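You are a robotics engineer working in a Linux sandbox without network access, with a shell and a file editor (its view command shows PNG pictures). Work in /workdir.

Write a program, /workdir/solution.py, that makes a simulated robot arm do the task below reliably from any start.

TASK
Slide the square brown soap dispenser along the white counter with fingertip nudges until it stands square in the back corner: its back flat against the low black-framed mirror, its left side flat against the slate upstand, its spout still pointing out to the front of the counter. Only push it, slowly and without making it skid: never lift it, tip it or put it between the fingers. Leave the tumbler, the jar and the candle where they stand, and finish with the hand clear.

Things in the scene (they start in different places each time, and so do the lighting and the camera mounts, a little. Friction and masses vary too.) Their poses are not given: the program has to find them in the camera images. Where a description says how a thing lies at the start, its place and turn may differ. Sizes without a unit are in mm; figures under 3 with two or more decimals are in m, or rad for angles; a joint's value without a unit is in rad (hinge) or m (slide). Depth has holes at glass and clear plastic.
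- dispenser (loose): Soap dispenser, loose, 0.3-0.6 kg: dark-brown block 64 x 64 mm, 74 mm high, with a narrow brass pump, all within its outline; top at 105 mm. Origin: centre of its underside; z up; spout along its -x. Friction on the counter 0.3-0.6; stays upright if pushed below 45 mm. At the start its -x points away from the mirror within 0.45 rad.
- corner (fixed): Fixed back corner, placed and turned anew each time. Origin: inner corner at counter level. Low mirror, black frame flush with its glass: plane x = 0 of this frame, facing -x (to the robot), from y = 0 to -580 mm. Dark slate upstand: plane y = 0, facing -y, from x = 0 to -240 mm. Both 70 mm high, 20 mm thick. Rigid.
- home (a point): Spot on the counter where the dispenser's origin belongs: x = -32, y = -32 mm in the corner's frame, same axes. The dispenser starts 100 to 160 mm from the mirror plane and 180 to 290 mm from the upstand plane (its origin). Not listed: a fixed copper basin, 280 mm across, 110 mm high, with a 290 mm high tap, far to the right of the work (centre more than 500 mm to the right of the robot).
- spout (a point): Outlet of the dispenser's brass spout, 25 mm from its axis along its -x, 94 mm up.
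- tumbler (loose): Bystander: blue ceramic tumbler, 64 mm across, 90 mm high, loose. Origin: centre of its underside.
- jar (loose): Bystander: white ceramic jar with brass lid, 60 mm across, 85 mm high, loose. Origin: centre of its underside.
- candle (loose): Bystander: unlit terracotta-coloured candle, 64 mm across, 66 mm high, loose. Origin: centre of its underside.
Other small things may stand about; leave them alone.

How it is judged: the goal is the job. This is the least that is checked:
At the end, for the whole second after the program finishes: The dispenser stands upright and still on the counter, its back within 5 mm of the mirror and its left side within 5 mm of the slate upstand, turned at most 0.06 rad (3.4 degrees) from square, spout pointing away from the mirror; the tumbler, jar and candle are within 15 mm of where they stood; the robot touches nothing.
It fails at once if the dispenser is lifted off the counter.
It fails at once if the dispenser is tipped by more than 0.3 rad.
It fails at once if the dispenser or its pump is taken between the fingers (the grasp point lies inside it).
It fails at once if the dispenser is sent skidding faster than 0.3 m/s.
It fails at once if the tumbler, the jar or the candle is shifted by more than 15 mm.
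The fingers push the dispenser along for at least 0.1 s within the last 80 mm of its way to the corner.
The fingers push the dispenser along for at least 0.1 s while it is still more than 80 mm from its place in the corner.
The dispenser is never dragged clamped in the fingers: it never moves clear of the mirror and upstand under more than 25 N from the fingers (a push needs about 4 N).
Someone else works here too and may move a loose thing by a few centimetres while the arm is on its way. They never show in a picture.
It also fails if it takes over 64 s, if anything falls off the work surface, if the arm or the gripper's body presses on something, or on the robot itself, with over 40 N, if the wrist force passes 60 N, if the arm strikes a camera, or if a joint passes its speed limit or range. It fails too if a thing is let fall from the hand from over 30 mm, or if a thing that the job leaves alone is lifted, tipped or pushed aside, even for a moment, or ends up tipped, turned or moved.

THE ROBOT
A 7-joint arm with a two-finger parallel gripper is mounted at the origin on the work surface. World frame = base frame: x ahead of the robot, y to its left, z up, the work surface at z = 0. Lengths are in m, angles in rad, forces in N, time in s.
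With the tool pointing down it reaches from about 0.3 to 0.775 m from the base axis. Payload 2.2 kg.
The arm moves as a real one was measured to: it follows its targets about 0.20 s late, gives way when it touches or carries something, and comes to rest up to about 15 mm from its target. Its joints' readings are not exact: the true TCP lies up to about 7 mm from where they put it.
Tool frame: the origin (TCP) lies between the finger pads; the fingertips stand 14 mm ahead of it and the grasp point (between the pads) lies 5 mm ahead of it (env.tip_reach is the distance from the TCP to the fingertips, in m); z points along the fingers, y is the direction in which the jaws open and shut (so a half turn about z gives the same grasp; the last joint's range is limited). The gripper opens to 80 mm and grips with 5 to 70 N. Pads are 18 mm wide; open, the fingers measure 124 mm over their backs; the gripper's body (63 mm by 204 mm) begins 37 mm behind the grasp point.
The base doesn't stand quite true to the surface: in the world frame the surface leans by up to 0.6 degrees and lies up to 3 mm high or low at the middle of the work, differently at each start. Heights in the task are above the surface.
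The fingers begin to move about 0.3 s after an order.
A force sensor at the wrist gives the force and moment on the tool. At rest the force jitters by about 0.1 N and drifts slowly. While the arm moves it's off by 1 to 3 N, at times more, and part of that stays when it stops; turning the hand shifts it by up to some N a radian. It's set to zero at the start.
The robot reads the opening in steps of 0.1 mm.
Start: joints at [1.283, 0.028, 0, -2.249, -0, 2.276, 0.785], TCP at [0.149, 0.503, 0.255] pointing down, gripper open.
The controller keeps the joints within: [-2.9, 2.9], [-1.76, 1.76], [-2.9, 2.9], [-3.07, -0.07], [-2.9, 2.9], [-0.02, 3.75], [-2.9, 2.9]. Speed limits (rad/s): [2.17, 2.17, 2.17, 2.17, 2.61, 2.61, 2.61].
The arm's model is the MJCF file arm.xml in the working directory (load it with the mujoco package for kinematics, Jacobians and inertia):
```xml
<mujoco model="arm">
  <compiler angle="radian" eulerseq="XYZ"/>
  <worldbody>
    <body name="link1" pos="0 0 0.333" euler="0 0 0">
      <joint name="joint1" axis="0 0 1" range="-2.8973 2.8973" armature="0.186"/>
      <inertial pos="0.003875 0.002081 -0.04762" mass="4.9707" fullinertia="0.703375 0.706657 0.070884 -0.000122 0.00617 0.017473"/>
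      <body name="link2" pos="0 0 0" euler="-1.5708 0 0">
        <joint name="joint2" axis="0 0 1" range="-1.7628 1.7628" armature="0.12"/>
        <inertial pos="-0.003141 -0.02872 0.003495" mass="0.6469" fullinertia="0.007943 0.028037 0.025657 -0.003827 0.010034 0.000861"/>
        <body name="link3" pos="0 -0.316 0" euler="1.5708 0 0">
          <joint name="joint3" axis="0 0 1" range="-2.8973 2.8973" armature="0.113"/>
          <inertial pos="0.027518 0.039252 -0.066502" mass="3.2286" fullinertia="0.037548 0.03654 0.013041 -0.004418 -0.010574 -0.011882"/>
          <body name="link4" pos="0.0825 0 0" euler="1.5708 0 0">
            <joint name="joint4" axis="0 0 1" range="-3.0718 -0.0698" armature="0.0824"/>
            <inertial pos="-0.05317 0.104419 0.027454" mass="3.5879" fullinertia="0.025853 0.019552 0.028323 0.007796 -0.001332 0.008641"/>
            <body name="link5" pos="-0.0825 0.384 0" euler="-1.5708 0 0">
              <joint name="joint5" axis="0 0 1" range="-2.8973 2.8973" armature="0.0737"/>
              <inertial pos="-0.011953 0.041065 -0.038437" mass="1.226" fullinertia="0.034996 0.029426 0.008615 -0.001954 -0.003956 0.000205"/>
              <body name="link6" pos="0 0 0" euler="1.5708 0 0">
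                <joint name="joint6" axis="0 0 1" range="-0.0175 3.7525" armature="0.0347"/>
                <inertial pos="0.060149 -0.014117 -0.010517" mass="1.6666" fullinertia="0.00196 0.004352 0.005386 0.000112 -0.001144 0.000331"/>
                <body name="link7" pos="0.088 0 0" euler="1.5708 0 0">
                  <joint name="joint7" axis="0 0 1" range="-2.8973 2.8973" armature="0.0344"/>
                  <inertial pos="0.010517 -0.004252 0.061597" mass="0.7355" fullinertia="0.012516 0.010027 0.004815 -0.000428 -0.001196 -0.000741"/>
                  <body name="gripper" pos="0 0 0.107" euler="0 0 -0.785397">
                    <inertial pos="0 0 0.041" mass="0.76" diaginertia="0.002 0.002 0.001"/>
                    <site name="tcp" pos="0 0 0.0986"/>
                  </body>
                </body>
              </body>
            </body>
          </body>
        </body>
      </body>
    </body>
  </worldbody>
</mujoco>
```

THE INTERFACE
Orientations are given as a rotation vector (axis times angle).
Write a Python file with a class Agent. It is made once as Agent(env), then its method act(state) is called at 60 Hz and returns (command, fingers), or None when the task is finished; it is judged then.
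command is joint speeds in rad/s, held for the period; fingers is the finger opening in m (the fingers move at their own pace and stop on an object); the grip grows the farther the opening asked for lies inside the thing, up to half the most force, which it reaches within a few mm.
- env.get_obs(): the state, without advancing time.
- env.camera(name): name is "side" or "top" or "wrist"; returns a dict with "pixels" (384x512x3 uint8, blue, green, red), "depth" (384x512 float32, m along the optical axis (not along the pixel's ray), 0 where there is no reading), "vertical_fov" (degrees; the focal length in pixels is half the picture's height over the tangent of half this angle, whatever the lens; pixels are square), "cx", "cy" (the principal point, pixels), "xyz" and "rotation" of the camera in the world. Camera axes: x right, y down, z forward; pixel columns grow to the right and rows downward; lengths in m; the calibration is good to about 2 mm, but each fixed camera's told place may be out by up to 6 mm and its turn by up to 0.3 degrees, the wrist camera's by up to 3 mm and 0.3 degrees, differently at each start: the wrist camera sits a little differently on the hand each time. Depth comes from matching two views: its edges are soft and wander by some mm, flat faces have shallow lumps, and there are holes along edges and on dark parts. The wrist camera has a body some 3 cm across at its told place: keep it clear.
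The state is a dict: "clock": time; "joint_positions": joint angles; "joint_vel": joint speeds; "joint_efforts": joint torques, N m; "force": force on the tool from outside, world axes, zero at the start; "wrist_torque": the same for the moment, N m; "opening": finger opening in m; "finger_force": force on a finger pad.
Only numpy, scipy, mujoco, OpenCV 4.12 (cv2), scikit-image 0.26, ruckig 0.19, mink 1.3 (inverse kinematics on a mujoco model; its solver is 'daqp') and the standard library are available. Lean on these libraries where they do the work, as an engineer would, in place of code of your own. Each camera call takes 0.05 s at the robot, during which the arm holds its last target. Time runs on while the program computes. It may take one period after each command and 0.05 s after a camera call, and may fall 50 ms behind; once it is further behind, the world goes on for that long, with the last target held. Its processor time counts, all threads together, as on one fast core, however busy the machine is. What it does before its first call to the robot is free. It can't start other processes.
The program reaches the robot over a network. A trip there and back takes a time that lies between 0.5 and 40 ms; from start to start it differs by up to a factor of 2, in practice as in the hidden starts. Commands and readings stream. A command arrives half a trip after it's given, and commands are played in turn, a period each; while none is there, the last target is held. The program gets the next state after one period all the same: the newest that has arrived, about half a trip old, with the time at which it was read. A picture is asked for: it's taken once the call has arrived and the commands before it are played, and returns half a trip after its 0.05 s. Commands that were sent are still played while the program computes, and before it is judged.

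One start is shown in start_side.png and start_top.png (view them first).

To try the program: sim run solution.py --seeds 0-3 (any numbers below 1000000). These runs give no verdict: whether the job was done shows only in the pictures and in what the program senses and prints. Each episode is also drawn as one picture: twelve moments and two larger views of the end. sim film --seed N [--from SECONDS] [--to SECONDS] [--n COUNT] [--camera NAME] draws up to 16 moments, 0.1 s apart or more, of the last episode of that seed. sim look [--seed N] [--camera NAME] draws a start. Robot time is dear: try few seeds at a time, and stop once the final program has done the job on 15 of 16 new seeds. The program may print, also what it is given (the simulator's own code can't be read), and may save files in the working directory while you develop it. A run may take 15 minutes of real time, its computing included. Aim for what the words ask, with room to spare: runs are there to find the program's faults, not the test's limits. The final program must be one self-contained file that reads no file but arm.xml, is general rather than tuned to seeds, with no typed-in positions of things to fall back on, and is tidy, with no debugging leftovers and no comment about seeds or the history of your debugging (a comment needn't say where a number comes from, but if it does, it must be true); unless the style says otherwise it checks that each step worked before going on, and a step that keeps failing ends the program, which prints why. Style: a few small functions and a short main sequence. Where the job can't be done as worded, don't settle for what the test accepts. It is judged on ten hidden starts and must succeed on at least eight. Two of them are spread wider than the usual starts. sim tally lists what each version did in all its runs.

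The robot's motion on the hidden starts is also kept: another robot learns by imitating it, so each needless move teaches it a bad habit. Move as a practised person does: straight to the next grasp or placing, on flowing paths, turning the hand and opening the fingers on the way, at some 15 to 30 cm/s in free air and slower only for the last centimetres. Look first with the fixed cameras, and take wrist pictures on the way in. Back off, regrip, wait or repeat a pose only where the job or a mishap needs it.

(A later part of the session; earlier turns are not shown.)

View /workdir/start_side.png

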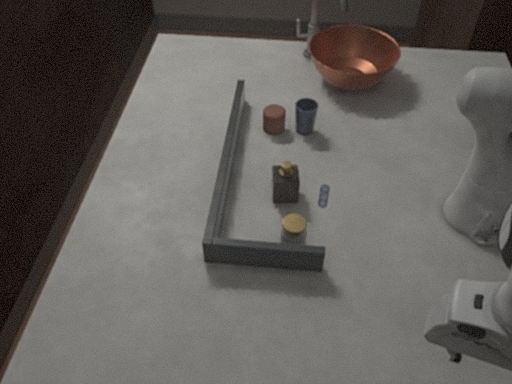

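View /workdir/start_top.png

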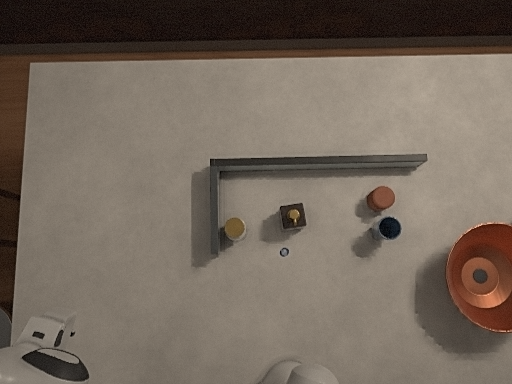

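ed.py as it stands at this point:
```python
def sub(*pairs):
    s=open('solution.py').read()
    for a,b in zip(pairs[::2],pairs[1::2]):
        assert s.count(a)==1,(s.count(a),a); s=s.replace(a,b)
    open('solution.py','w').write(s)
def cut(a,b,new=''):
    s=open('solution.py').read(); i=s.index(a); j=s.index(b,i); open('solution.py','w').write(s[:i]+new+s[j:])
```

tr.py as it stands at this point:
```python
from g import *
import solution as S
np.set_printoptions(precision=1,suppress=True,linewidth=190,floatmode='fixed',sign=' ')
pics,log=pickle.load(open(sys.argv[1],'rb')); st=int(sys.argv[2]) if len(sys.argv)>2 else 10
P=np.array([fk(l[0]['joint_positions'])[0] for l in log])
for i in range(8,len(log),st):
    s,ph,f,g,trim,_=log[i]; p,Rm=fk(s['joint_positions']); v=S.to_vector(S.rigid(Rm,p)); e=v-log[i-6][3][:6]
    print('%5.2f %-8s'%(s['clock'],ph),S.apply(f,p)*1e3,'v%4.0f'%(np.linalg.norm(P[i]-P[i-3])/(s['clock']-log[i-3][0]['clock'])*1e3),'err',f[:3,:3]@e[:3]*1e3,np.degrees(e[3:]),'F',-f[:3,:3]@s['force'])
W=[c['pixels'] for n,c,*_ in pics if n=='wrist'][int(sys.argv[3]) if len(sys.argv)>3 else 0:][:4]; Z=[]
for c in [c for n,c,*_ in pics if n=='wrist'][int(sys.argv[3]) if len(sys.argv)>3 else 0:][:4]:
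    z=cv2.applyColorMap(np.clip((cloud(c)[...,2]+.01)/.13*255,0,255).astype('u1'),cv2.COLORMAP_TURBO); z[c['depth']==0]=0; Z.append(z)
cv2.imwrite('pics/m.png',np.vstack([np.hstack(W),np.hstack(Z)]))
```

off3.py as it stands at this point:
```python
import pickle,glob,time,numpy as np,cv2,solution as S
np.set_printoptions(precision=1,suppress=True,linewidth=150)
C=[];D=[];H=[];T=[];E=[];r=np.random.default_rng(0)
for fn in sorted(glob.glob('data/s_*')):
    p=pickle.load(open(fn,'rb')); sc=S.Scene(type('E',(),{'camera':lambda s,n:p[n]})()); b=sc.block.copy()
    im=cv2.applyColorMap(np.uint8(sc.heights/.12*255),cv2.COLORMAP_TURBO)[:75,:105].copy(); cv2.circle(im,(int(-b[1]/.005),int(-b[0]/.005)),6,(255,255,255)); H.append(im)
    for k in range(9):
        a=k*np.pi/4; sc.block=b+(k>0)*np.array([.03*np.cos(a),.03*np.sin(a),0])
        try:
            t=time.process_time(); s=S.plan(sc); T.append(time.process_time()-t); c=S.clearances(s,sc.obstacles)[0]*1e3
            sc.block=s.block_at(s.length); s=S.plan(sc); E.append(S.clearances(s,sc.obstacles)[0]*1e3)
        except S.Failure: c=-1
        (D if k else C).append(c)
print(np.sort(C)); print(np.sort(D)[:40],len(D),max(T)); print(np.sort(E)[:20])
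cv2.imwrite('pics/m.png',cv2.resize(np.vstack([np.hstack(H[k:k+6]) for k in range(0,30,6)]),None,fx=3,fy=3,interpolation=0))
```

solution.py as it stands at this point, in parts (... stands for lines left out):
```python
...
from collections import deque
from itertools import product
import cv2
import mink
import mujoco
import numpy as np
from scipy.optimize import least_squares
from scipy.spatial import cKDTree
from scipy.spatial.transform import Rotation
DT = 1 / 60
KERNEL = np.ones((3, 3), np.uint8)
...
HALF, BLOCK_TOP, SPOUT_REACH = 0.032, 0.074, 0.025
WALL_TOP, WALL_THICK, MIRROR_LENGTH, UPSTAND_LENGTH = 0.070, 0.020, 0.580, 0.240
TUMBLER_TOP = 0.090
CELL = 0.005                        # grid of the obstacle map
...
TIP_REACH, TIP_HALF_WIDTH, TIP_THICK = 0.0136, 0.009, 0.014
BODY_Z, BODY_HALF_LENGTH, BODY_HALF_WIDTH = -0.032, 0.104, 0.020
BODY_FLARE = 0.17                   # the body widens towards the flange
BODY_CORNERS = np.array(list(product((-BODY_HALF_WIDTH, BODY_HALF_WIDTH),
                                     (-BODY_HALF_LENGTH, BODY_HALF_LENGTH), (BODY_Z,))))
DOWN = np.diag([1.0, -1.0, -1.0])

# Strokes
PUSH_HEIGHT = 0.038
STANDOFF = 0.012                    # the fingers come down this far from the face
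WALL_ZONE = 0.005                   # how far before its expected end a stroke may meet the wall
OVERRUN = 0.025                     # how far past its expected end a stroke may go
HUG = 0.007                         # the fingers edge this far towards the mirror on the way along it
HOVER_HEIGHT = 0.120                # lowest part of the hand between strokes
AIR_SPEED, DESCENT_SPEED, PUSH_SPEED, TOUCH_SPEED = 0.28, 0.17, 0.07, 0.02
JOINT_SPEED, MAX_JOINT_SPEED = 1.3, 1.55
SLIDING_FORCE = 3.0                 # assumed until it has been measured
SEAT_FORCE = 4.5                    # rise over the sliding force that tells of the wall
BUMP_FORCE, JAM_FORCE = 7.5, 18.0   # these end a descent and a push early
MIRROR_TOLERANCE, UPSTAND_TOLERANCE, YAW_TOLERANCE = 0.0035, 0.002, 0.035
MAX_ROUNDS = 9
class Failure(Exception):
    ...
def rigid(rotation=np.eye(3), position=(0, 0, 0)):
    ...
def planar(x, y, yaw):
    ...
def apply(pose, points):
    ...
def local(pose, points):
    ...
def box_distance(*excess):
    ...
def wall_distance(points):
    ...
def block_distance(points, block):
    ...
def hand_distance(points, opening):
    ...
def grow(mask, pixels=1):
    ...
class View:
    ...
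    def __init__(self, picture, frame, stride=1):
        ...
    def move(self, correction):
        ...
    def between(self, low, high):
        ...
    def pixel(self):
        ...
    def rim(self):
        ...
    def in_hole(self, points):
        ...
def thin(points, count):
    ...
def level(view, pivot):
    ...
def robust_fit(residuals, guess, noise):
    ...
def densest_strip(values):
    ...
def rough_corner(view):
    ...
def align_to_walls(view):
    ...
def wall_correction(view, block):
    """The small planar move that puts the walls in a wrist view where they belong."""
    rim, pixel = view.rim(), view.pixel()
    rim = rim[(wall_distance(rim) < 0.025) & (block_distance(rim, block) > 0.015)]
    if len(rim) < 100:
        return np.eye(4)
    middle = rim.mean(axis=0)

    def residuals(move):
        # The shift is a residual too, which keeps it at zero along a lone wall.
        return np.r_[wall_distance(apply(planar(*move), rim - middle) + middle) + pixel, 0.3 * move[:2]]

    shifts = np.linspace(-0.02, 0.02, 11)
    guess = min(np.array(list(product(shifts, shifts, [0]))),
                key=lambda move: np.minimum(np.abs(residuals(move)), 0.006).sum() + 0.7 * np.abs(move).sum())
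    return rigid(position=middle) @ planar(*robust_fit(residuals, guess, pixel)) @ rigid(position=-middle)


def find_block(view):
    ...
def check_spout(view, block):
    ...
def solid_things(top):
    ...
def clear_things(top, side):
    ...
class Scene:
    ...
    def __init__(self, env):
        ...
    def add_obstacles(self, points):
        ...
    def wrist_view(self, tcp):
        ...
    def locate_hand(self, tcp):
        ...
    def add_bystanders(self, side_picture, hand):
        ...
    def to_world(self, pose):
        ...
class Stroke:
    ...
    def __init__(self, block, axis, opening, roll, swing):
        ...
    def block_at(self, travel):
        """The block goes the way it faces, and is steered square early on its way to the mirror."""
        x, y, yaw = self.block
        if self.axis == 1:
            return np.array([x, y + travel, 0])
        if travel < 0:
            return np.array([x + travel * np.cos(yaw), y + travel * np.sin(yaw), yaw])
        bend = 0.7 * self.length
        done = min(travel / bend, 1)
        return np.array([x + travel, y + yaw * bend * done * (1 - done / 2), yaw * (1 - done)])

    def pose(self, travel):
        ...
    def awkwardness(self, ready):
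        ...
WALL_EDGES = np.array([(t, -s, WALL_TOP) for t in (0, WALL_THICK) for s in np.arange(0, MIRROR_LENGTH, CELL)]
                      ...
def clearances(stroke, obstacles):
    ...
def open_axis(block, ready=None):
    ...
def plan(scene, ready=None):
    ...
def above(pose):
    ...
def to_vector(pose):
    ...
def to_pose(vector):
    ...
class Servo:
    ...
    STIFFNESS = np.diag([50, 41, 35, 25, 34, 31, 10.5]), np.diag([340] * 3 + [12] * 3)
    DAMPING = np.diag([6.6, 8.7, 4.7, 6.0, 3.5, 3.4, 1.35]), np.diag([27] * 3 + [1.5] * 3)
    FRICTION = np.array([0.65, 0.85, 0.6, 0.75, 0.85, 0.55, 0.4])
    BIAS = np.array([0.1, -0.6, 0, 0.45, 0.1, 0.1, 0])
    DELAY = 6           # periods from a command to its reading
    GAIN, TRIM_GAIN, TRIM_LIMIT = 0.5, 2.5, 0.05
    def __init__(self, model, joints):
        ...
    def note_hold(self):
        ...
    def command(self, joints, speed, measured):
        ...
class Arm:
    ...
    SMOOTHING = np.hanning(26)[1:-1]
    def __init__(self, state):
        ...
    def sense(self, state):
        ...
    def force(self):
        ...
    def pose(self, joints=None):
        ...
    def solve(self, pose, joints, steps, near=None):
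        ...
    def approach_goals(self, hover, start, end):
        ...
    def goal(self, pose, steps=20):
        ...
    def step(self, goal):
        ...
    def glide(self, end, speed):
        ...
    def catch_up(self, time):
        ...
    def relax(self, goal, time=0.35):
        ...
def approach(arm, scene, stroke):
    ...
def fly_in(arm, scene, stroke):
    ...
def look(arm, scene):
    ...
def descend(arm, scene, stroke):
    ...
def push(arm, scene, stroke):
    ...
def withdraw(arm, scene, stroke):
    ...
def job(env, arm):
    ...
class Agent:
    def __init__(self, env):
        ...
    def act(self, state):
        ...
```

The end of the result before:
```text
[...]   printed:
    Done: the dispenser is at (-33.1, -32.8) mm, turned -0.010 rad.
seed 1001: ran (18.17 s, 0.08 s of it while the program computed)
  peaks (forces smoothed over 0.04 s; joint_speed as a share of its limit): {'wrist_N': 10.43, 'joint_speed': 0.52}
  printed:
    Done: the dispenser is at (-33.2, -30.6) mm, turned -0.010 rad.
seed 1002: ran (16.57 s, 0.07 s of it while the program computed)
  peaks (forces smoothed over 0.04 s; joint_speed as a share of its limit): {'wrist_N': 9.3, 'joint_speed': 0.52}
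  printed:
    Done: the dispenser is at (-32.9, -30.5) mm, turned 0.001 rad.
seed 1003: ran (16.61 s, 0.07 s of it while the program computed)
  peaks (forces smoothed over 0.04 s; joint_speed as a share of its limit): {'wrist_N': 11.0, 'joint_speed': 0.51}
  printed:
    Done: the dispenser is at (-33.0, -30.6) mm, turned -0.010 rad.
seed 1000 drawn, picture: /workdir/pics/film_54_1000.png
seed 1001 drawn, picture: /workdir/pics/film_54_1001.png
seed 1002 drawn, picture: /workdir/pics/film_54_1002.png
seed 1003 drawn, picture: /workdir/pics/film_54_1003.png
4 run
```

```bash
cd /workdir; python - <<'E'
from ed import *
cut('    shifts = np.linspace','    return rigid(position=middle)','''    def mismatch(move):
        # Edges alone could take a wall's outer edge for its inner one; its top cannot.
        outside = np.clip(wall_distance(tops + move), 0, 0.006)
        return np.minimum(np.abs(residuals(move)), 0.006).sum() + outside.sum() + 0.7 * np.abs(move).sum()

    shifts = np.linspace(-0.02, 0.02, 11)
    guess = min(np.array(list(product(shifts, shifts, [0]))), key=mismatch)
''')
sub('''    middle = rim.mean(axis=0)
''','''    middle = rim.mean(axis=0)
    tops = view.points[view.between(WALL_TOP - 0.0015, WALL_TOP + 0.0015) & view.solid]
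    tops = thin(tops[wall_distance(tops) < 0.025], 300)
''')
E
cat > rep.py <<'E'
import pickle,glob,numpy as np,solution as S
np.set_printoptions(precision=1,suppress=True,linewidth=200); r=np.random.default_rng(0)
for fn in glob.glob('data/r_*'):
    pics,log=pickle.load(open(fn,'rb')); P={'top':pics[0][1],'side':pics[1][1]}; sc=S.Scene(type('E',(),{'camera':lambda s,n:P[n]})()); W=[p for p in pics if p[0]=='wrist']; f0=sc.frame; b0=sc.block; A=[];B=[];C=[]
    tcp=[S.Arm(w[2]).pose()[:3,3] for w in W]
    def see(i): P['wrist']=W[i][1]; return S.find_block(sc.locate_hand(tcp[i]))
    mid=[i for i in range(len(W)) if S.to_vector(S.Arm(W[i][2]).pose())[3]>1.2 and i>1][0]
    for k in range(10):
        sc.block=b0; sc.frame=S.planar(*r.uniform(-.006,.006,2),0)@f0; see(0); A.append((see(1)-b0)*1e3)
        sc.frame=S.planar(*r.uniform(-.01,.01,2),0)@W[-1][3]; sc.block=np.array([-.032,-.032,0]); B.append(see(-1)*1e3)
        sc.frame=S.planar(*r.uniform(-.01,.01,2),0)@W[mid][3]; f=sc.frame; sc.block=np.array([-.032,b0[1],0]); C.append((see(mid)[0]*1e3,(sc.frame-f)[1,3]*1e3))
    print(np.mean(A,0),np.ptp(A,axis=0),'|',np.min(C,0),np.max(C,0),'|',np.mean(B,0),np.ptp(B,axis=0))
E
OPENBLAS_NUM_THREADS=1 python rep.py
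```

View /workdir/pics/film_54_1000.png

```text
[-1.  -6.2 45. ] [0.  0.1 0. ] | [-33.   -0.2] [-32.9  -0.1] | [-32.7 -30.5  -4.2] [0.5 0.9 8.4]
[-3.9 -6.9 10.9] [0.  0.1 0. ] | [-32.7   0.2] [-32.6   0.3] | [-31.5 -30.1  -0.7] [ 0.8  1.  10.5]
[ -1.6   0.2 -50.5] [0. 0. 0.] | [-33.2  -0.2] [-33.1  -0.1] | [-33.6 -31.   -2.7] [0.6 0.3 6.6]
[ 1.2 -3.9 28.4] [0. 0. 0.] | [-33.6   0.9] [-33.3   1.1] | [-33.7 -31.  -11. ] [ 0.4  1.1 12.3]
[-2.   0.1 12.9] [0. 0. 0.] | [-33.1   0.2] [-32.9   0.3] | [-33.1 -30.6  -3.5] [0.2 0.7 5.3]
[ -3.8  -7.7 -24. ] [0. 0. 0.] | [-33.1  -0.2] [-32.6   0.2] | [-33.6 -31.   -3.9] [0.4 1.1 9.5]
[-0.1 -3.3 -6.1] [0. 0. 0.] | [-33.4  -0.1] [-33.3   0.1] | [-33.2 -30.8  -5.6] [0.4 0.9 5.1]
[  0.4  -3.9 -46.1] [0. 0. 0.] | [-33.    0.7] [-32.8   0.7] | [-33.2 -30.5   1.1] [ 0.9  1.5 21.7]
[ -1.5  -4.7 -48.6] [0. 0. 0.] | [-32.5   0.1] [-32.3   0.2] | [-32.9 -30.   -5.1] [ 0.7  1.  11.1]
[-0.5 -5.1 43.8] [0. 0. 0.] | [-31.3  -0.6] [-31.   -0.3] | [-31.4 -30.   -3.6] [0.2 0.9 7.9]
[-3.   0.6  7.7] [0. 0. 0.] | [-33.3  -0.3] [-33.2  -0.2] | [-33.6 -32.1 -10.2] [0.4 0.6 2.6]
[-0.4 -4.5 22.6] [0. 0. 0.] | [-33.3   0.1] [-33.2   0.2] | [-33.1 -30.4  -9. ] [0.3 0.8 6.3]
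[ -1.5  -3.7 -21.8] [0.  0.1 0. ] | [-32.9   0.1] [-32.8   0.2] | [-33.1 -30.5  -7.2] [0.2 0.7 4.8]
```

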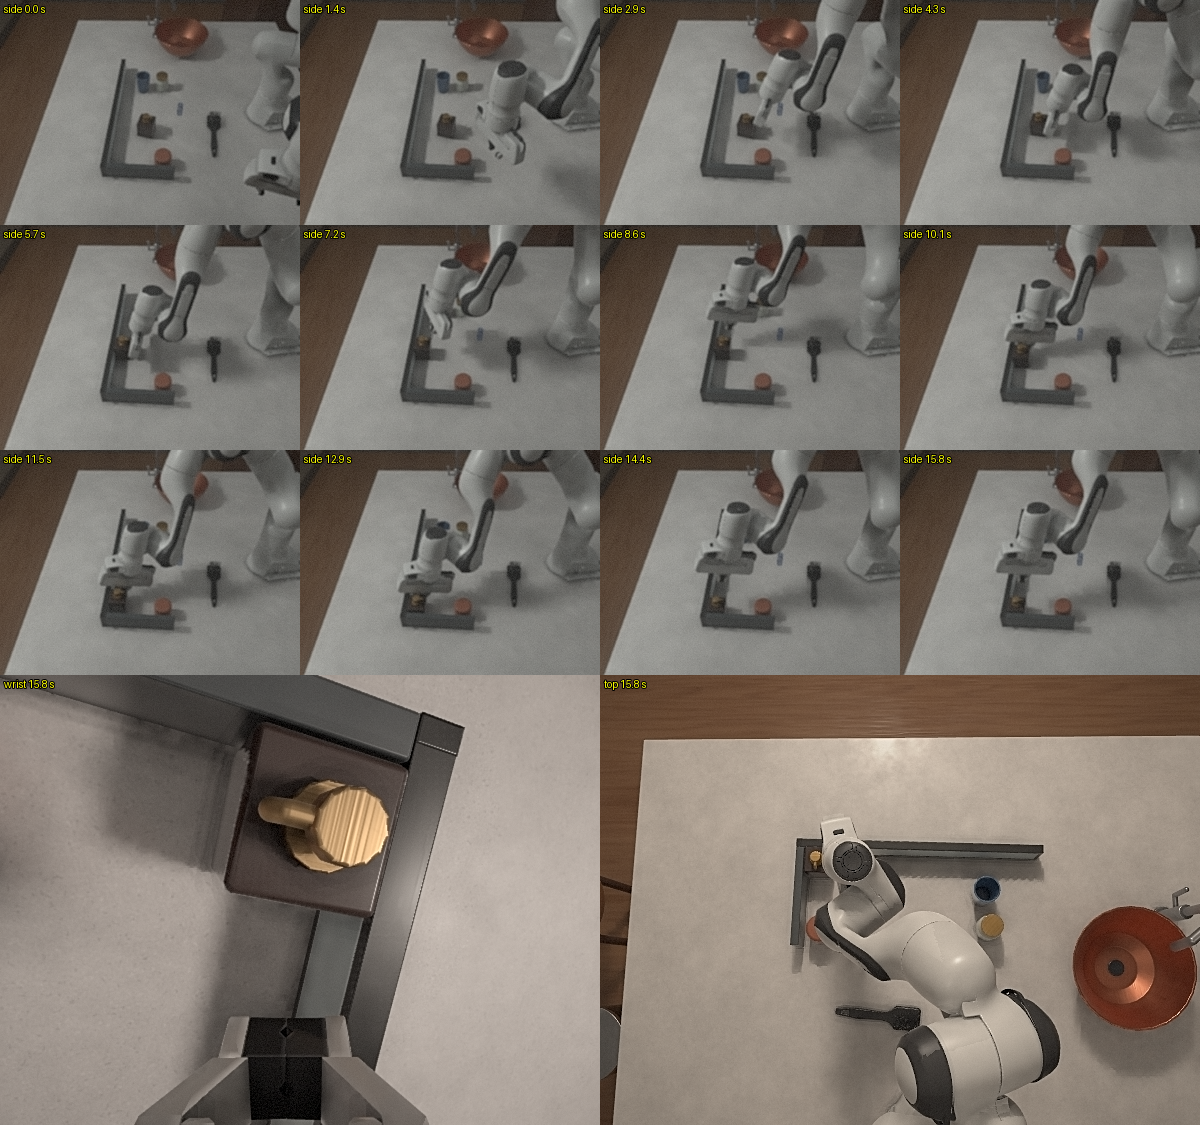

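```bash
cd /workdir; cat > inj.py <<'E'
_p0=push
def _tilt(arm,scene):
    v=scene.wrist_view(arm.pose()[:3,3]); P=v.points[v.between(.0715,.081)&v.solid]; P=P[wall_distance(P)>.008]
    if len(P)<200: print('  no top'); return
    A=np.c_[P[:,:2]-P[:,:2].mean(0),np.ones(len(P))]; k=slice(None)
    for _ in range(6): x=np.linalg.lstsq(A[k],P[k,2],rcond=None)[0]; e=abs(A@x-P[:,2]); k=e<2.5*np.median(e)
    print('  tilt mrad, top',x*1e3,len(P),'tcp',apply(v.frame,arm.pose()[:3,3])*1e3,'F',-scene.frame[:3,:3]@arm.force())
def push(arm,scene,stroke):
    for i,c in enumerate(_p0(arm,scene,stroke)):
        yield c
        if i%45==30: _tilt(arm,scene)
    _tilt(arm,scene)
E
cat solution.py inj.py tail.py > dev2.py; sim run dev2.py --seeds 1000-1001; cat solution.py tail.py > dev.py; sim run dev.py --seeds 1000 | tail -5; python tr.py $(ls -t data/r_*|head -1) 8 1| awk '$1>9'
```

```text
seed 1000: ran (16.44 s, 0.07 s of it while the program computed)
  peaks (forces smoothed over 0.04 s; joint_speed as a share of its limit): {'wrist_N': 11.96, 'joint_speed': 0.52}
  printed:
    0.00 seen [-126.7 -195.5 -245.2] frame [-625.9 -320.     9.3]
    0.00  plan [-126.7 -195.5 -245.2] ax 0 op 0.026 roll 0.12 swing 0.00 [20.  66.5 59.3]
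    2.39 seen [-127.8 -193.6 -218.3] frame [-627.7 -315.     1.6]
    2.39  plan [-127.8 -193.6 -218.3] ax 0 op 0.026 roll 0.12 swing 0.00 [19.2 66.5 59.3]
    3.06 seen [-128.2 -193.6 -211.5] frame [-627.7 -315.     1.6]
      tilt mrad, top [ 0.2  0.4 74. ] 11580 tcp [-173.1 -184.8   48.2] F [0.6 0.6 0.1]
      tilt mrad, top [ 0.2 -0.5 74. ] 11848 tcp [-128.9 -198.    47.7] F [ 1.2  0.4 -1.2]
      tilt mrad, top [-0.5  0.1 74. ] 12154 tcp [ -85.1 -202.9   47. ] F [ 0.9  0.5 -0.3]
      tilt mrad, top [ 0.9  0.2 74. ] 10026 tcp [ -76.1 -202.9   46.8] F [ 6.   1.5 -4. ]
    6.96  plan [ -32.  -200.9   -0. ] ax 1 op 0.000 roll -0.22 swing 0.25 [32.1 15.4 44.2]
    8.32 seen [ -32.6 -198.6   -4.9] frame [-626.4 -314.2    1.9]
    8.32  plan [ -32.6 -198.6   -4.9] ax 1 op 0.000 roll -0.22 swing 0.25 [31.7 15.5 44.2]
    9.00 seen [ -34.  -198.7   11.6] frame [-626.4 -314.2    1.9]
      tilt mrad, top [ 0.8 -0.7 74. ] 11241 tcp [ -54.3 -248.2   46.2] F [ 0.1 -0.1 -0.3]
      tilt mrad, top [ 1.   0.2 74. ] 11580 tcp [ -53.  -201.7   44.7] F [ 1.   0.7 -0.1]
      tilt mrad, top [ 0.8 -0.1 74. ] 11410 tcp [ -50.1 -148.9   47.1] F [0.4 0.2 0.7]
      tilt mrad, top [ 0.6  0.1 74. ] 11746 tcp [-47.9 -96.9  46.8] F [ 0.7  1.1 -0.1]
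      tilt mrad, top [ 1.1  0.2 74. ] 9414 tcp [-47.2 -76.5  46.6] F [ 0.9  1.1 -0.1]
      tilt mrad, top [ 1.5  0.9 74. ] 8283 tcp [-47.  -72.4  46.2] F [ 4.   5.8 -4.1]
    14.66 seen [-32.9 -30.7 -16.1] frame [-625.7 -318.3    2.3]
    Done: the dispenser is at (-32.9, -30.7) mm, turned -0.016 rad.
    data/r_314278.pkl
seed 1001: ran (19.07 s, 0.08 s of it while the program computed)
  peaks (forces smoothed over 0.04 s; joint_speed as a share of its limit): {'wrist_N': 11.75, 'joint_speed': 0.52}
  printed:
    0.00 seen [-150.1 -265.6  440.5] frame [-672.9 -174.3   -0.9]
    0.00  plan [-150.1 -265.6  440.5] ax 0 op 0.026 roll -0.24 swing -0.16 [21.  66.5 44.8]
    2.92 seen [-152.  -270.8  450.7] frame [-679.5 -179.6   -5.2]
    2.92  plan [-152.  -270.8  450.7] ax 0 op 0.026 roll -0.24 swing -0.16 [15.4 66.5 44.8]
    3.58 seen [-152.7 -272.1  452.6] frame [-679.5 -179.6   -5.2]
      tilt mrad, top [ 1.4 -0.2 73.8] 11594 tcp [-202.  -283.2   46.6] F [-0.4  0.4  0.5]
      tilt mrad, top [-0.1 -1.1 73.8] 12000 tcp [-161.9 -268.2   45.8] F [ 0.3  0.2 -0.5]
      tilt mrad, top [-0.4 -0.5 73.8] 12056 tcp [-109.6 -255.6   45.3] F [ 1.7 -0.4 -0.3]
      tilt mrad, top [ 0.5 -0.6 73.9] 11755 tcp [ -79.5 -255.8   44.8] F [ 0.8  0.4 -0.2]
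      tilt mrad, top [ 0.3 -1.3 73.9] 10471 tcp [ -75.2 -256.5   44.5] F [ 5.  -0.1 -3.2]
    8.10  plan [ -32.  -258.6    0. ] ax 1 op 0.000 roll -0.22 swing 0.40 [13.9 15.4 39.1]
    10.23 seen [ -33.  -267.5    2.9] frame [-680.1 -179.1   -4.3]
    10.23  plan [ -33.  -267.5    2.9] ax 1 op 0.000 roll -0.22 swing 0.40 [ 6.9 15.7 39.1]
    10.92 seen [ -33.4 -267.8    9.3] frame [-680.1 -179.1   -4.3]
      tilt mrad, top [ 1.5  0.6 73.8] 10165 tcp [ -51.5 -319.7   44.2] F [-0.4  0.  -0.1]
      tilt mrad, top [ 1.   0.5 73.8] 9761 tcp [ -51.  -272.8   44.7] F [0.6 0.7 0.2]
      tilt mrad, top [ 1.2 -0.2 73.8] 9799 tcp [ -49.5 -220.3   44.8] F [ 0.7  0.5 -0. ]
      tilt mrad, top [ 1.2 -0.2 73.8] 10328 tcp [ -47.5 -166.4   44.7] F [0.7 0.6 0.1]
      tilt mrad, top [ 0.6 -0.2 73.8] 10406 tcp [ -46.6 -114.5   44.8] F [ 0.3  0.5 -0.5]
      tilt mrad, top [ 1.9  0.5 73.9] 9966 tcp [-46.5 -83.5  46. ] F [0.1 1.  0.2]
      tilt mrad, top [ 1.3  0.3 73.9] 9598 tcp [-46.3 -80.9  45.7] F [ 2.9  5.2 -2.9]
    17.28 seen [-33.  -30.7  -9.6] frame [-681.  -175.6   -4.5]
    Done: the dispenser is at (-33.0, -30.7) mm, turned -0.010 rad.
    data/r_333376.pkl
seed 1000 drawn, picture: /workdir/pics/film_56_1000.png
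seed 1001 drawn, picture: /workdir/pics/film_56_1001.png
2 run
    13.97 seen [-32.9 -30.7  -8. ] frame [-625.6 -318.2    2.3]
    Done: the dispenser is at (-32.9, -30.7) mm, turned -0.008 rad.
    data/r_314278.pkl
seed 1000 drawn, picture: /workdir/pics/film_57_1000.png
1 run
 9.04 push     [ -54.1 -258.1   50.4] v  86 err [ 0.1 -0.7 -2.7] [-0.2  0.1  0.2] F [-0.1  0.4  0.9]
 9.18 push     [ -54.0 -255.8   47.0] v  24 err [ 0.2  0.2  1.1] [-0.2  0.1  0.2] F [-0.3 -0.5 -0.1]
 9.31 push     [ -54.1 -251.3   47.0] v  35 err [ 0.1  0.4  1.5] [-0.2  0.0  0.1] F [-0.3  0.2  0.5]
 9.44 push     [ -54.8 -246.9   45.6] v  36 err [-0.6 -0.5  0.1] [-0.2  0.0  0.1] F [ 0.2  0.5 -0.1]
 9.57 push     [ -54.9 -241.7   44.9] v  40 err [-1.0 -1.3 -0.6] [-0.2 -0.0  0.1] F [ 0.9  0.9 -1.2]
 9.71 push     [ -54.5 -235.0   44.7] v  58 err [-0.8 -2.0 -0.8] [-0.2 -0.0  0.2] F [ 0.6  1.0 -0.7]
 9.84 push     [ -54.1 -225.5   44.6] v  75 err [-0.8 -1.4 -0.9] [-0.2 -0.1  0.2] F [ 1.3  1.3 -0.3]
 9.97 push     [ -53.7 -215.1   44.5] v  77 err [-0.9 -0.3 -1.0] [-0.1 -0.1  0.2] F [ 1.3  0.2 -1.2]
10.11 push     [ -53.2 -205.5   44.5] v  70 err [-0.7 -0.0 -1.0] [-0.1 -0.1  0.2] F [ 0.9  1.4 -0.3]
10.24 push     [ -52.6 -196.6   44.6] v  66 err [-0.5 -0.5 -0.9] [-0.1 -0.1  0.2] F [ 0.7  0.8 -0.6]
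10.38 push     [ -52.1 -187.6   44.8] v  68 err [-0.4 -0.8 -0.8] [-0.1 -0.0  0.2] F [ 1.2  0.8  0.5]
10.51 push     [ -51.7 -178.1   45.0] v  73 err [-0.4 -0.7 -0.5] [-0.1  0.0  0.2] F [ 0.8  0.7  0.3]
10.64 push     [ -51.2 -168.4   45.5] v  73 err [-0.3 -0.3  0.0] [-0.1  0.0  0.2] F [ 0.8  0.8  0.3]
10.78 push     [ -50.7 -158.9   46.2] v  71 err [-0.2 -0.2  0.6] [-0.1  0.1  0.2] F [ 1.0  0.4 -0.2]
10.91 push     [ -50.3 -149.7   46.7] v  69 err [-0.2 -0.2  1.2] [-0.1  0.1  0.1] F [ 0.4  0.7  0.1]
11.04 push     [ -50.1 -140.4   46.7] v  71 err [-0.4 -0.2  1.1] [-0.1  0.1  0.1] F [ 2.0  0.4 -0.2]
11.18 push     [ -49.8 -131.0   46.6] v  71 err [-0.5 -0.2  1.1] [-0.1 -0.0  0.0] F [ 0.8  1.4  0.0]
11.31 push     [ -49.2 -121.5   46.4] v  71 err [-0.2 -0.1  0.9] [-0.1 -0.1 -0.1] F [ 0.8  0.0 -0.1]
11.44 push     [ -48.6 -111.9   46.3] v  72 err [-0.0  0.2  0.7] [-0.1 -0.2 -0.2] F [ 1.3 -0.1  0.4]
11.57 push     [ -48.2 -102.6   46.1] v  68 err [ 0.0  0.4  0.5] [-0.0 -0.2 -0.2] F [ 1.4  0.3 -0.3]
11.71 push     [-47.8 -94.8  46.0] v  54 err [-0.0  0.5  0.5] [-0.0 -0.2 -0.1] F [ 0.6  0.8 -0.2]
11.84 push     [-47.7 -89.5  45.9] v  34 err [-0.1  0.3  0.4] [-0.0 -0.2 -0.1] F [ 0.9  0.7 -0.6]
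11.97 push     [-47.6 -86.1  45.9] v  22 err [-0.2  0.1  0.4] [-0.0 -0.1 -0.1] F [ 0.9  0.8 -0.6]
12.11 push     [-47.7 -83.4  45.9] v  20 err [-0.3 -0.1  0.4] [ 0.0 -0.1 -0.1] F [ 0.7  1.2 -0.1]
12.24 push     [-47.6 -80.7  45.9] v  21 err [-0.4  0.0  0.4] [ 0.0 -0.1 -0.1] F [ 1.2  1.5 -0.1]
12.38 push     [-47.6 -77.8  45.9] v  21 err [-0.4  0.2  0.4] [ 0.0 -0.1 -0.1] F [ 1.3  0.9 -0.2]
12.51 push     [-47.5 -75.2  45.9] v  19 err [-0.3  0.2  0.4] [ 0.0 -0.0 -0.1] F [ 1.1  1.2 -0.5]
12.64 push     [-47.3 -72.7  45.8] v  18 err [-0.2 -0.0  0.3] [ 0.0 -0.0 -0.1] F [ 1.8  2.8 -1.6]
12.78 push     [-47.1 -72.5  45.5] v   3 err [ 0.1 -2.5  0.0] [-0.1  0.1  0.1] F [ 2.6  3.8 -2.7]
12.91 withdraw [-47.0 -72.3  45.4] v   2 err [ 0.1 -4.9 -0.1] [-0.2  0.2  0.1] F [ 4.3  6.7 -4.9]
13.04 withdraw [-46.8 -72.8  45.2] v  10 err [ 0.4 -5.9 -0.3] [-0.3  0.2  0.2] F [ 1.1  1.2 -1.1]
13.18 withdraw [-46.4 -77.4  44.9] v  49 err [ 0.7 -0.1 -0.6] [-0.1  0.1  0.0] F [ 0.9 -0.5 -0.4]
13.31 withdraw [-46.7 -83.0  44.2] v  27 err [ 0.3  1.2 -1.2] [ 0.1  0.1  0.1] F [-0.0  0.6 -0.3]
13.44 withdraw [-46.2 -83.0  46.4] v  36 err [ 0.9  1.3 -1.4] [ 0.1  0.0 -0.1] F [ 0.5 -0.1  1.2]
13.57 withdraw [-45.6 -82.9  61.0] v 144 err [ 1.4  1.5 -0.6] [-0.1 -0.2 -0.3] F [ 0.5 -0.9  1.4]
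13.71 withdraw [-45.4 -84.3  85.1] v 185 err [ 1.7  0.1  1.5] [-0.2  0.2 -0.6] F [-1.4  0.3  0.2]
13.91 look     [-47.0 -85.1 117.6] v 142 err [ 0.0 -0.7 11.4] [-0.7  1.5 -1.8] F [ 0.1  0.1 -0.8]
14.11 move     [-48.4 -88.7 137.2] v  71 err [-2.2 -0.3  9.7] [-1.0  1.5 -1.5] F [ 0.0 -0.3 -0.4]
14.24 move     [-47.7 -92.1 139.9] v  31 err [-1.5 -3.7  2.0] [-0.9  1.3 -1.1] F [-0.1  0.2  0.1]
```

```bash
cd /workdir; export OPENBLAS_NUM_THREADS=1; python - <<'E'
import pickle,numpy as np
pics,log=pickle.load(open('data/r_314278.pkl','rb')); w=[p for p in pics if p[0]=='wrist'][3]
for rep in ('outside.sum()','0'):
    S={}; exec(open('solution.py').read().replace('outside.sum()',rep),S); o=[]
    for dy in np.arange(-.01,.011,.002):
        sc=S['Scene'].__new__(S['Scene']); sc.frame=S['planar'](0,dy,0)@w[3]; sc.block=np.array([-.032,-.2,0]); sc.env=type('E',(),{'camera':lambda s,n:w[1]})()
        sc.locate_hand(S['Arm'](w[2]).pose()[:3,3]); o.append(round(float((sc.frame-w[3])[1,3]*1e3),1))
    print(rep,o)
from ed import *
sub('''        return np.array([x + travel, y + yaw * bend * done * (1 - done / 2), yaw * (1 - done)])''','''        drift = np.clip(-FAR_FROM_UPSTAND - y - yaw * bend / 2, 0, 0.2 * self.length)
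        y += yaw * bend * done * (1 - done / 2) + drift * min(travel / self.length, 1)
        return np.array([x + travel, y, yaw * (1 - done)])''',
'HOVER_HEIGHT = 0.120 ','FAR_FROM_UPSTAND = 0.24             # from farther off, the first stroke slants a little towards it\nHOVER_HEIGHT = 0.120 ')
E
python off3.py; sim run solution.py --seeds 2000-2003
```

```text
outside.sum() [-9.2, -7.2, -5.2, -3.1, -1.1, 0.9, 2.9, 4.9, 6.9, 9.0, 11.0]
0 [-9.2, -7.2, -5.2, -3.1, -1.1, 0.9, 2.9, 4.9, 6.9, 9.0, 11.0]
[ 7.5 11.5 17.8 18.8 18.9 20.3 20.7 23.4 23.5 23.9 24.5 24.8 25.9 26.4 26.7 26.7 26.8 27.  27.2 27.2 27.9 29.1 29.2 29.4 30.8 30.9 31.5 32.7 34.5
 37.3]
[-1.  -1.  -1.  -1.  -1.  -1.   1.6  1.9  3.1  3.4  4.2  4.3  4.9  7.3  7.3  8.2  8.7  9.4 10.4 11.  11.4 11.6 12.4 12.5 12.9 12.9 13.2 13.5 13.8
 14.3 15.3 15.3 15.3 15.3 15.5 15.8 16.  16.1 16.7 16.8] 240 0.030885109999999827
[ 6.4 10.4 15.6 15.9 16.8 17.1 17.6 18.6 20.2 20.2 20.3 20.6 20.7 20.8 20.8 20.8 20.9 21.  21.1 21.5]
seed 2000: ran (17.21 s, 0.06 s of it while the program computed)
  peaks (forces smoothed over 0.04 s; joint_speed as a share of its limit): {'wrist_N': 10.06, 'joint_speed': 0.52}
  printed:
    Done: the dispenser is at (-32.7, -30.2) mm, turned -0.011 rad.
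seed 2001: ran (17.06 s, 0.07 s of it while the program computed)
  peaks (forces smoothed over 0.04 s; joint_speed as a share of its limit): {'wrist_N': 11.14, 'joint_speed': 0.51}
  printed:
    Done: the dispenser is at (-33.4, -30.4) mm, turned -0.004 rad.
seed 2002: ran (16.52 s, 0.06 s of it while the program computed)
  peaks (forces smoothed over 0.04 s; joint_speed as a share of its limit): {'wrist_N': 10.72, 'joint_speed': 0.52}
  printed:
    Done: the dispenser is at (-32.9, -30.5) mm, turned -0.008 rad.
seed 2003: ran (16.77 s, 0.07 s of it while the program computed)
  peaks (forces smoothed over 0.04 s; joint_speed as a share of its limit): {'wrist_N': 9.43, 'joint_speed': 0.57}
  printed:
    Done: the dispenser is at (-33.8, -31.3) mm, turned -0.011 rad.
seed 2000 drawn, picture: /workdir/pics/film_61_2000.png
seed 2001 drawn, picture: /workdir/pics/film_61_2001.png
seed 2002 drawn, picture: /workdir/pics/film_61_2002.png
seed 2003 drawn, picture: /workdir/pics/film_61_2003.png
4 run
```

```bash
cd /workdir; export OPENBLAS_NUM_THREADS=1; python - <<'E'
import pickle,numpy as np
pics,log=pickle.load(open('data/r_314278.pkl','rb')); W=[p for p in pics if p[0]=='wrist']
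for rep in ('outside.sum()','0'):
    S={}; exec(open('solution.py').read().replace('outside.sum()',rep),S)
    for w in W[:2]:
        sc=S['Scene'].__new__(S['Scene']); sc.frame=w[3]; sc.block=np.array([-.1267,-.1955,-.245]); sc.env=type('E',(),{'camera':lambda s,n:w[1]})()
        sc.locate_hand(S['Arm'](w[2]).pose()[:3,3]); print(rep,((sc.frame-w[3])[:2,3]*1e3).round(1))
E
sim run solution.py --seeds 2004-2009 | grep -v -E "printed|drawn"; sim film --seed 2000 --n 2 --camera side; sim film --seed 2000 --n 16 --camera wrist
```

```text
outside.sum() [-1.8  2.1]
outside.sum() [0.1 2.9]
0 [-1.8  2.1]
0 [-0.6 21.3]
seed 2004: ran (17.36 s, 0.07 s of it while the program computed)
  peaks (forces smoothed over 0.04 s; joint_speed as a share of its limit): {'wrist_N': 10.59, 'joint_speed': 0.51}
    Done: the dispenser is at (-33.3, -30.5) mm, turned 0.001 rad.
seed 2005: ran (16.98 s, 0.07 s of it while the program computed)
  peaks (forces smoothed over 0.04 s; joint_speed as a share of its limit): {'wrist_N': 8.65, 'joint_speed': 0.58}
    Done: the dispenser is at (-33.4, -31.0) mm, turned -0.006 rad.
seed 2006: ran (16.14 s, 0.08 s of it while the program computed)
  peaks (forces smoothed over 0.04 s; joint_speed as a share of its limit): {'wrist_N': 10.86, 'joint_speed': 0.58}
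    Done: the dispenser is at (-33.3, -31.0) mm, turned -0.007 rad.
seed 2007: ran (17.24 s, 0.05 s of it while the program computed)
  peaks (forces smoothed over 0.04 s; joint_speed as a share of its limit): {'wrist_N': 11.0, 'joint_speed': 0.53}
    Done: the dispenser is at (-33.1, -30.7) mm, turned -0.015 rad.
seed 2008: ran (17.4 s, 0.05 s of it while the program computed)
  peaks (forces smoothed over 0.04 s; joint_speed as a share of its limit): {'wrist_N': 11.09, 'joint_speed': 0.51}
    Done: the dispenser is at (-32.7, -30.5) mm, turned -0.005 rad.
seed 2009: ran (17.1 s, 0.06 s of it while the program computed)
  peaks (forces smoothed over 0.04 s; joint_speed as a share of its limit): {'wrist_N': 10.91, 'joint_speed': 0.52}
    Done: the dispenser is at (-33.0, -30.6) mm, turned -0.005 rad.
6 run
picture: /workdir/pics/part_0_2000.png
picture: /workdir/pics/part_1_2000.png
```

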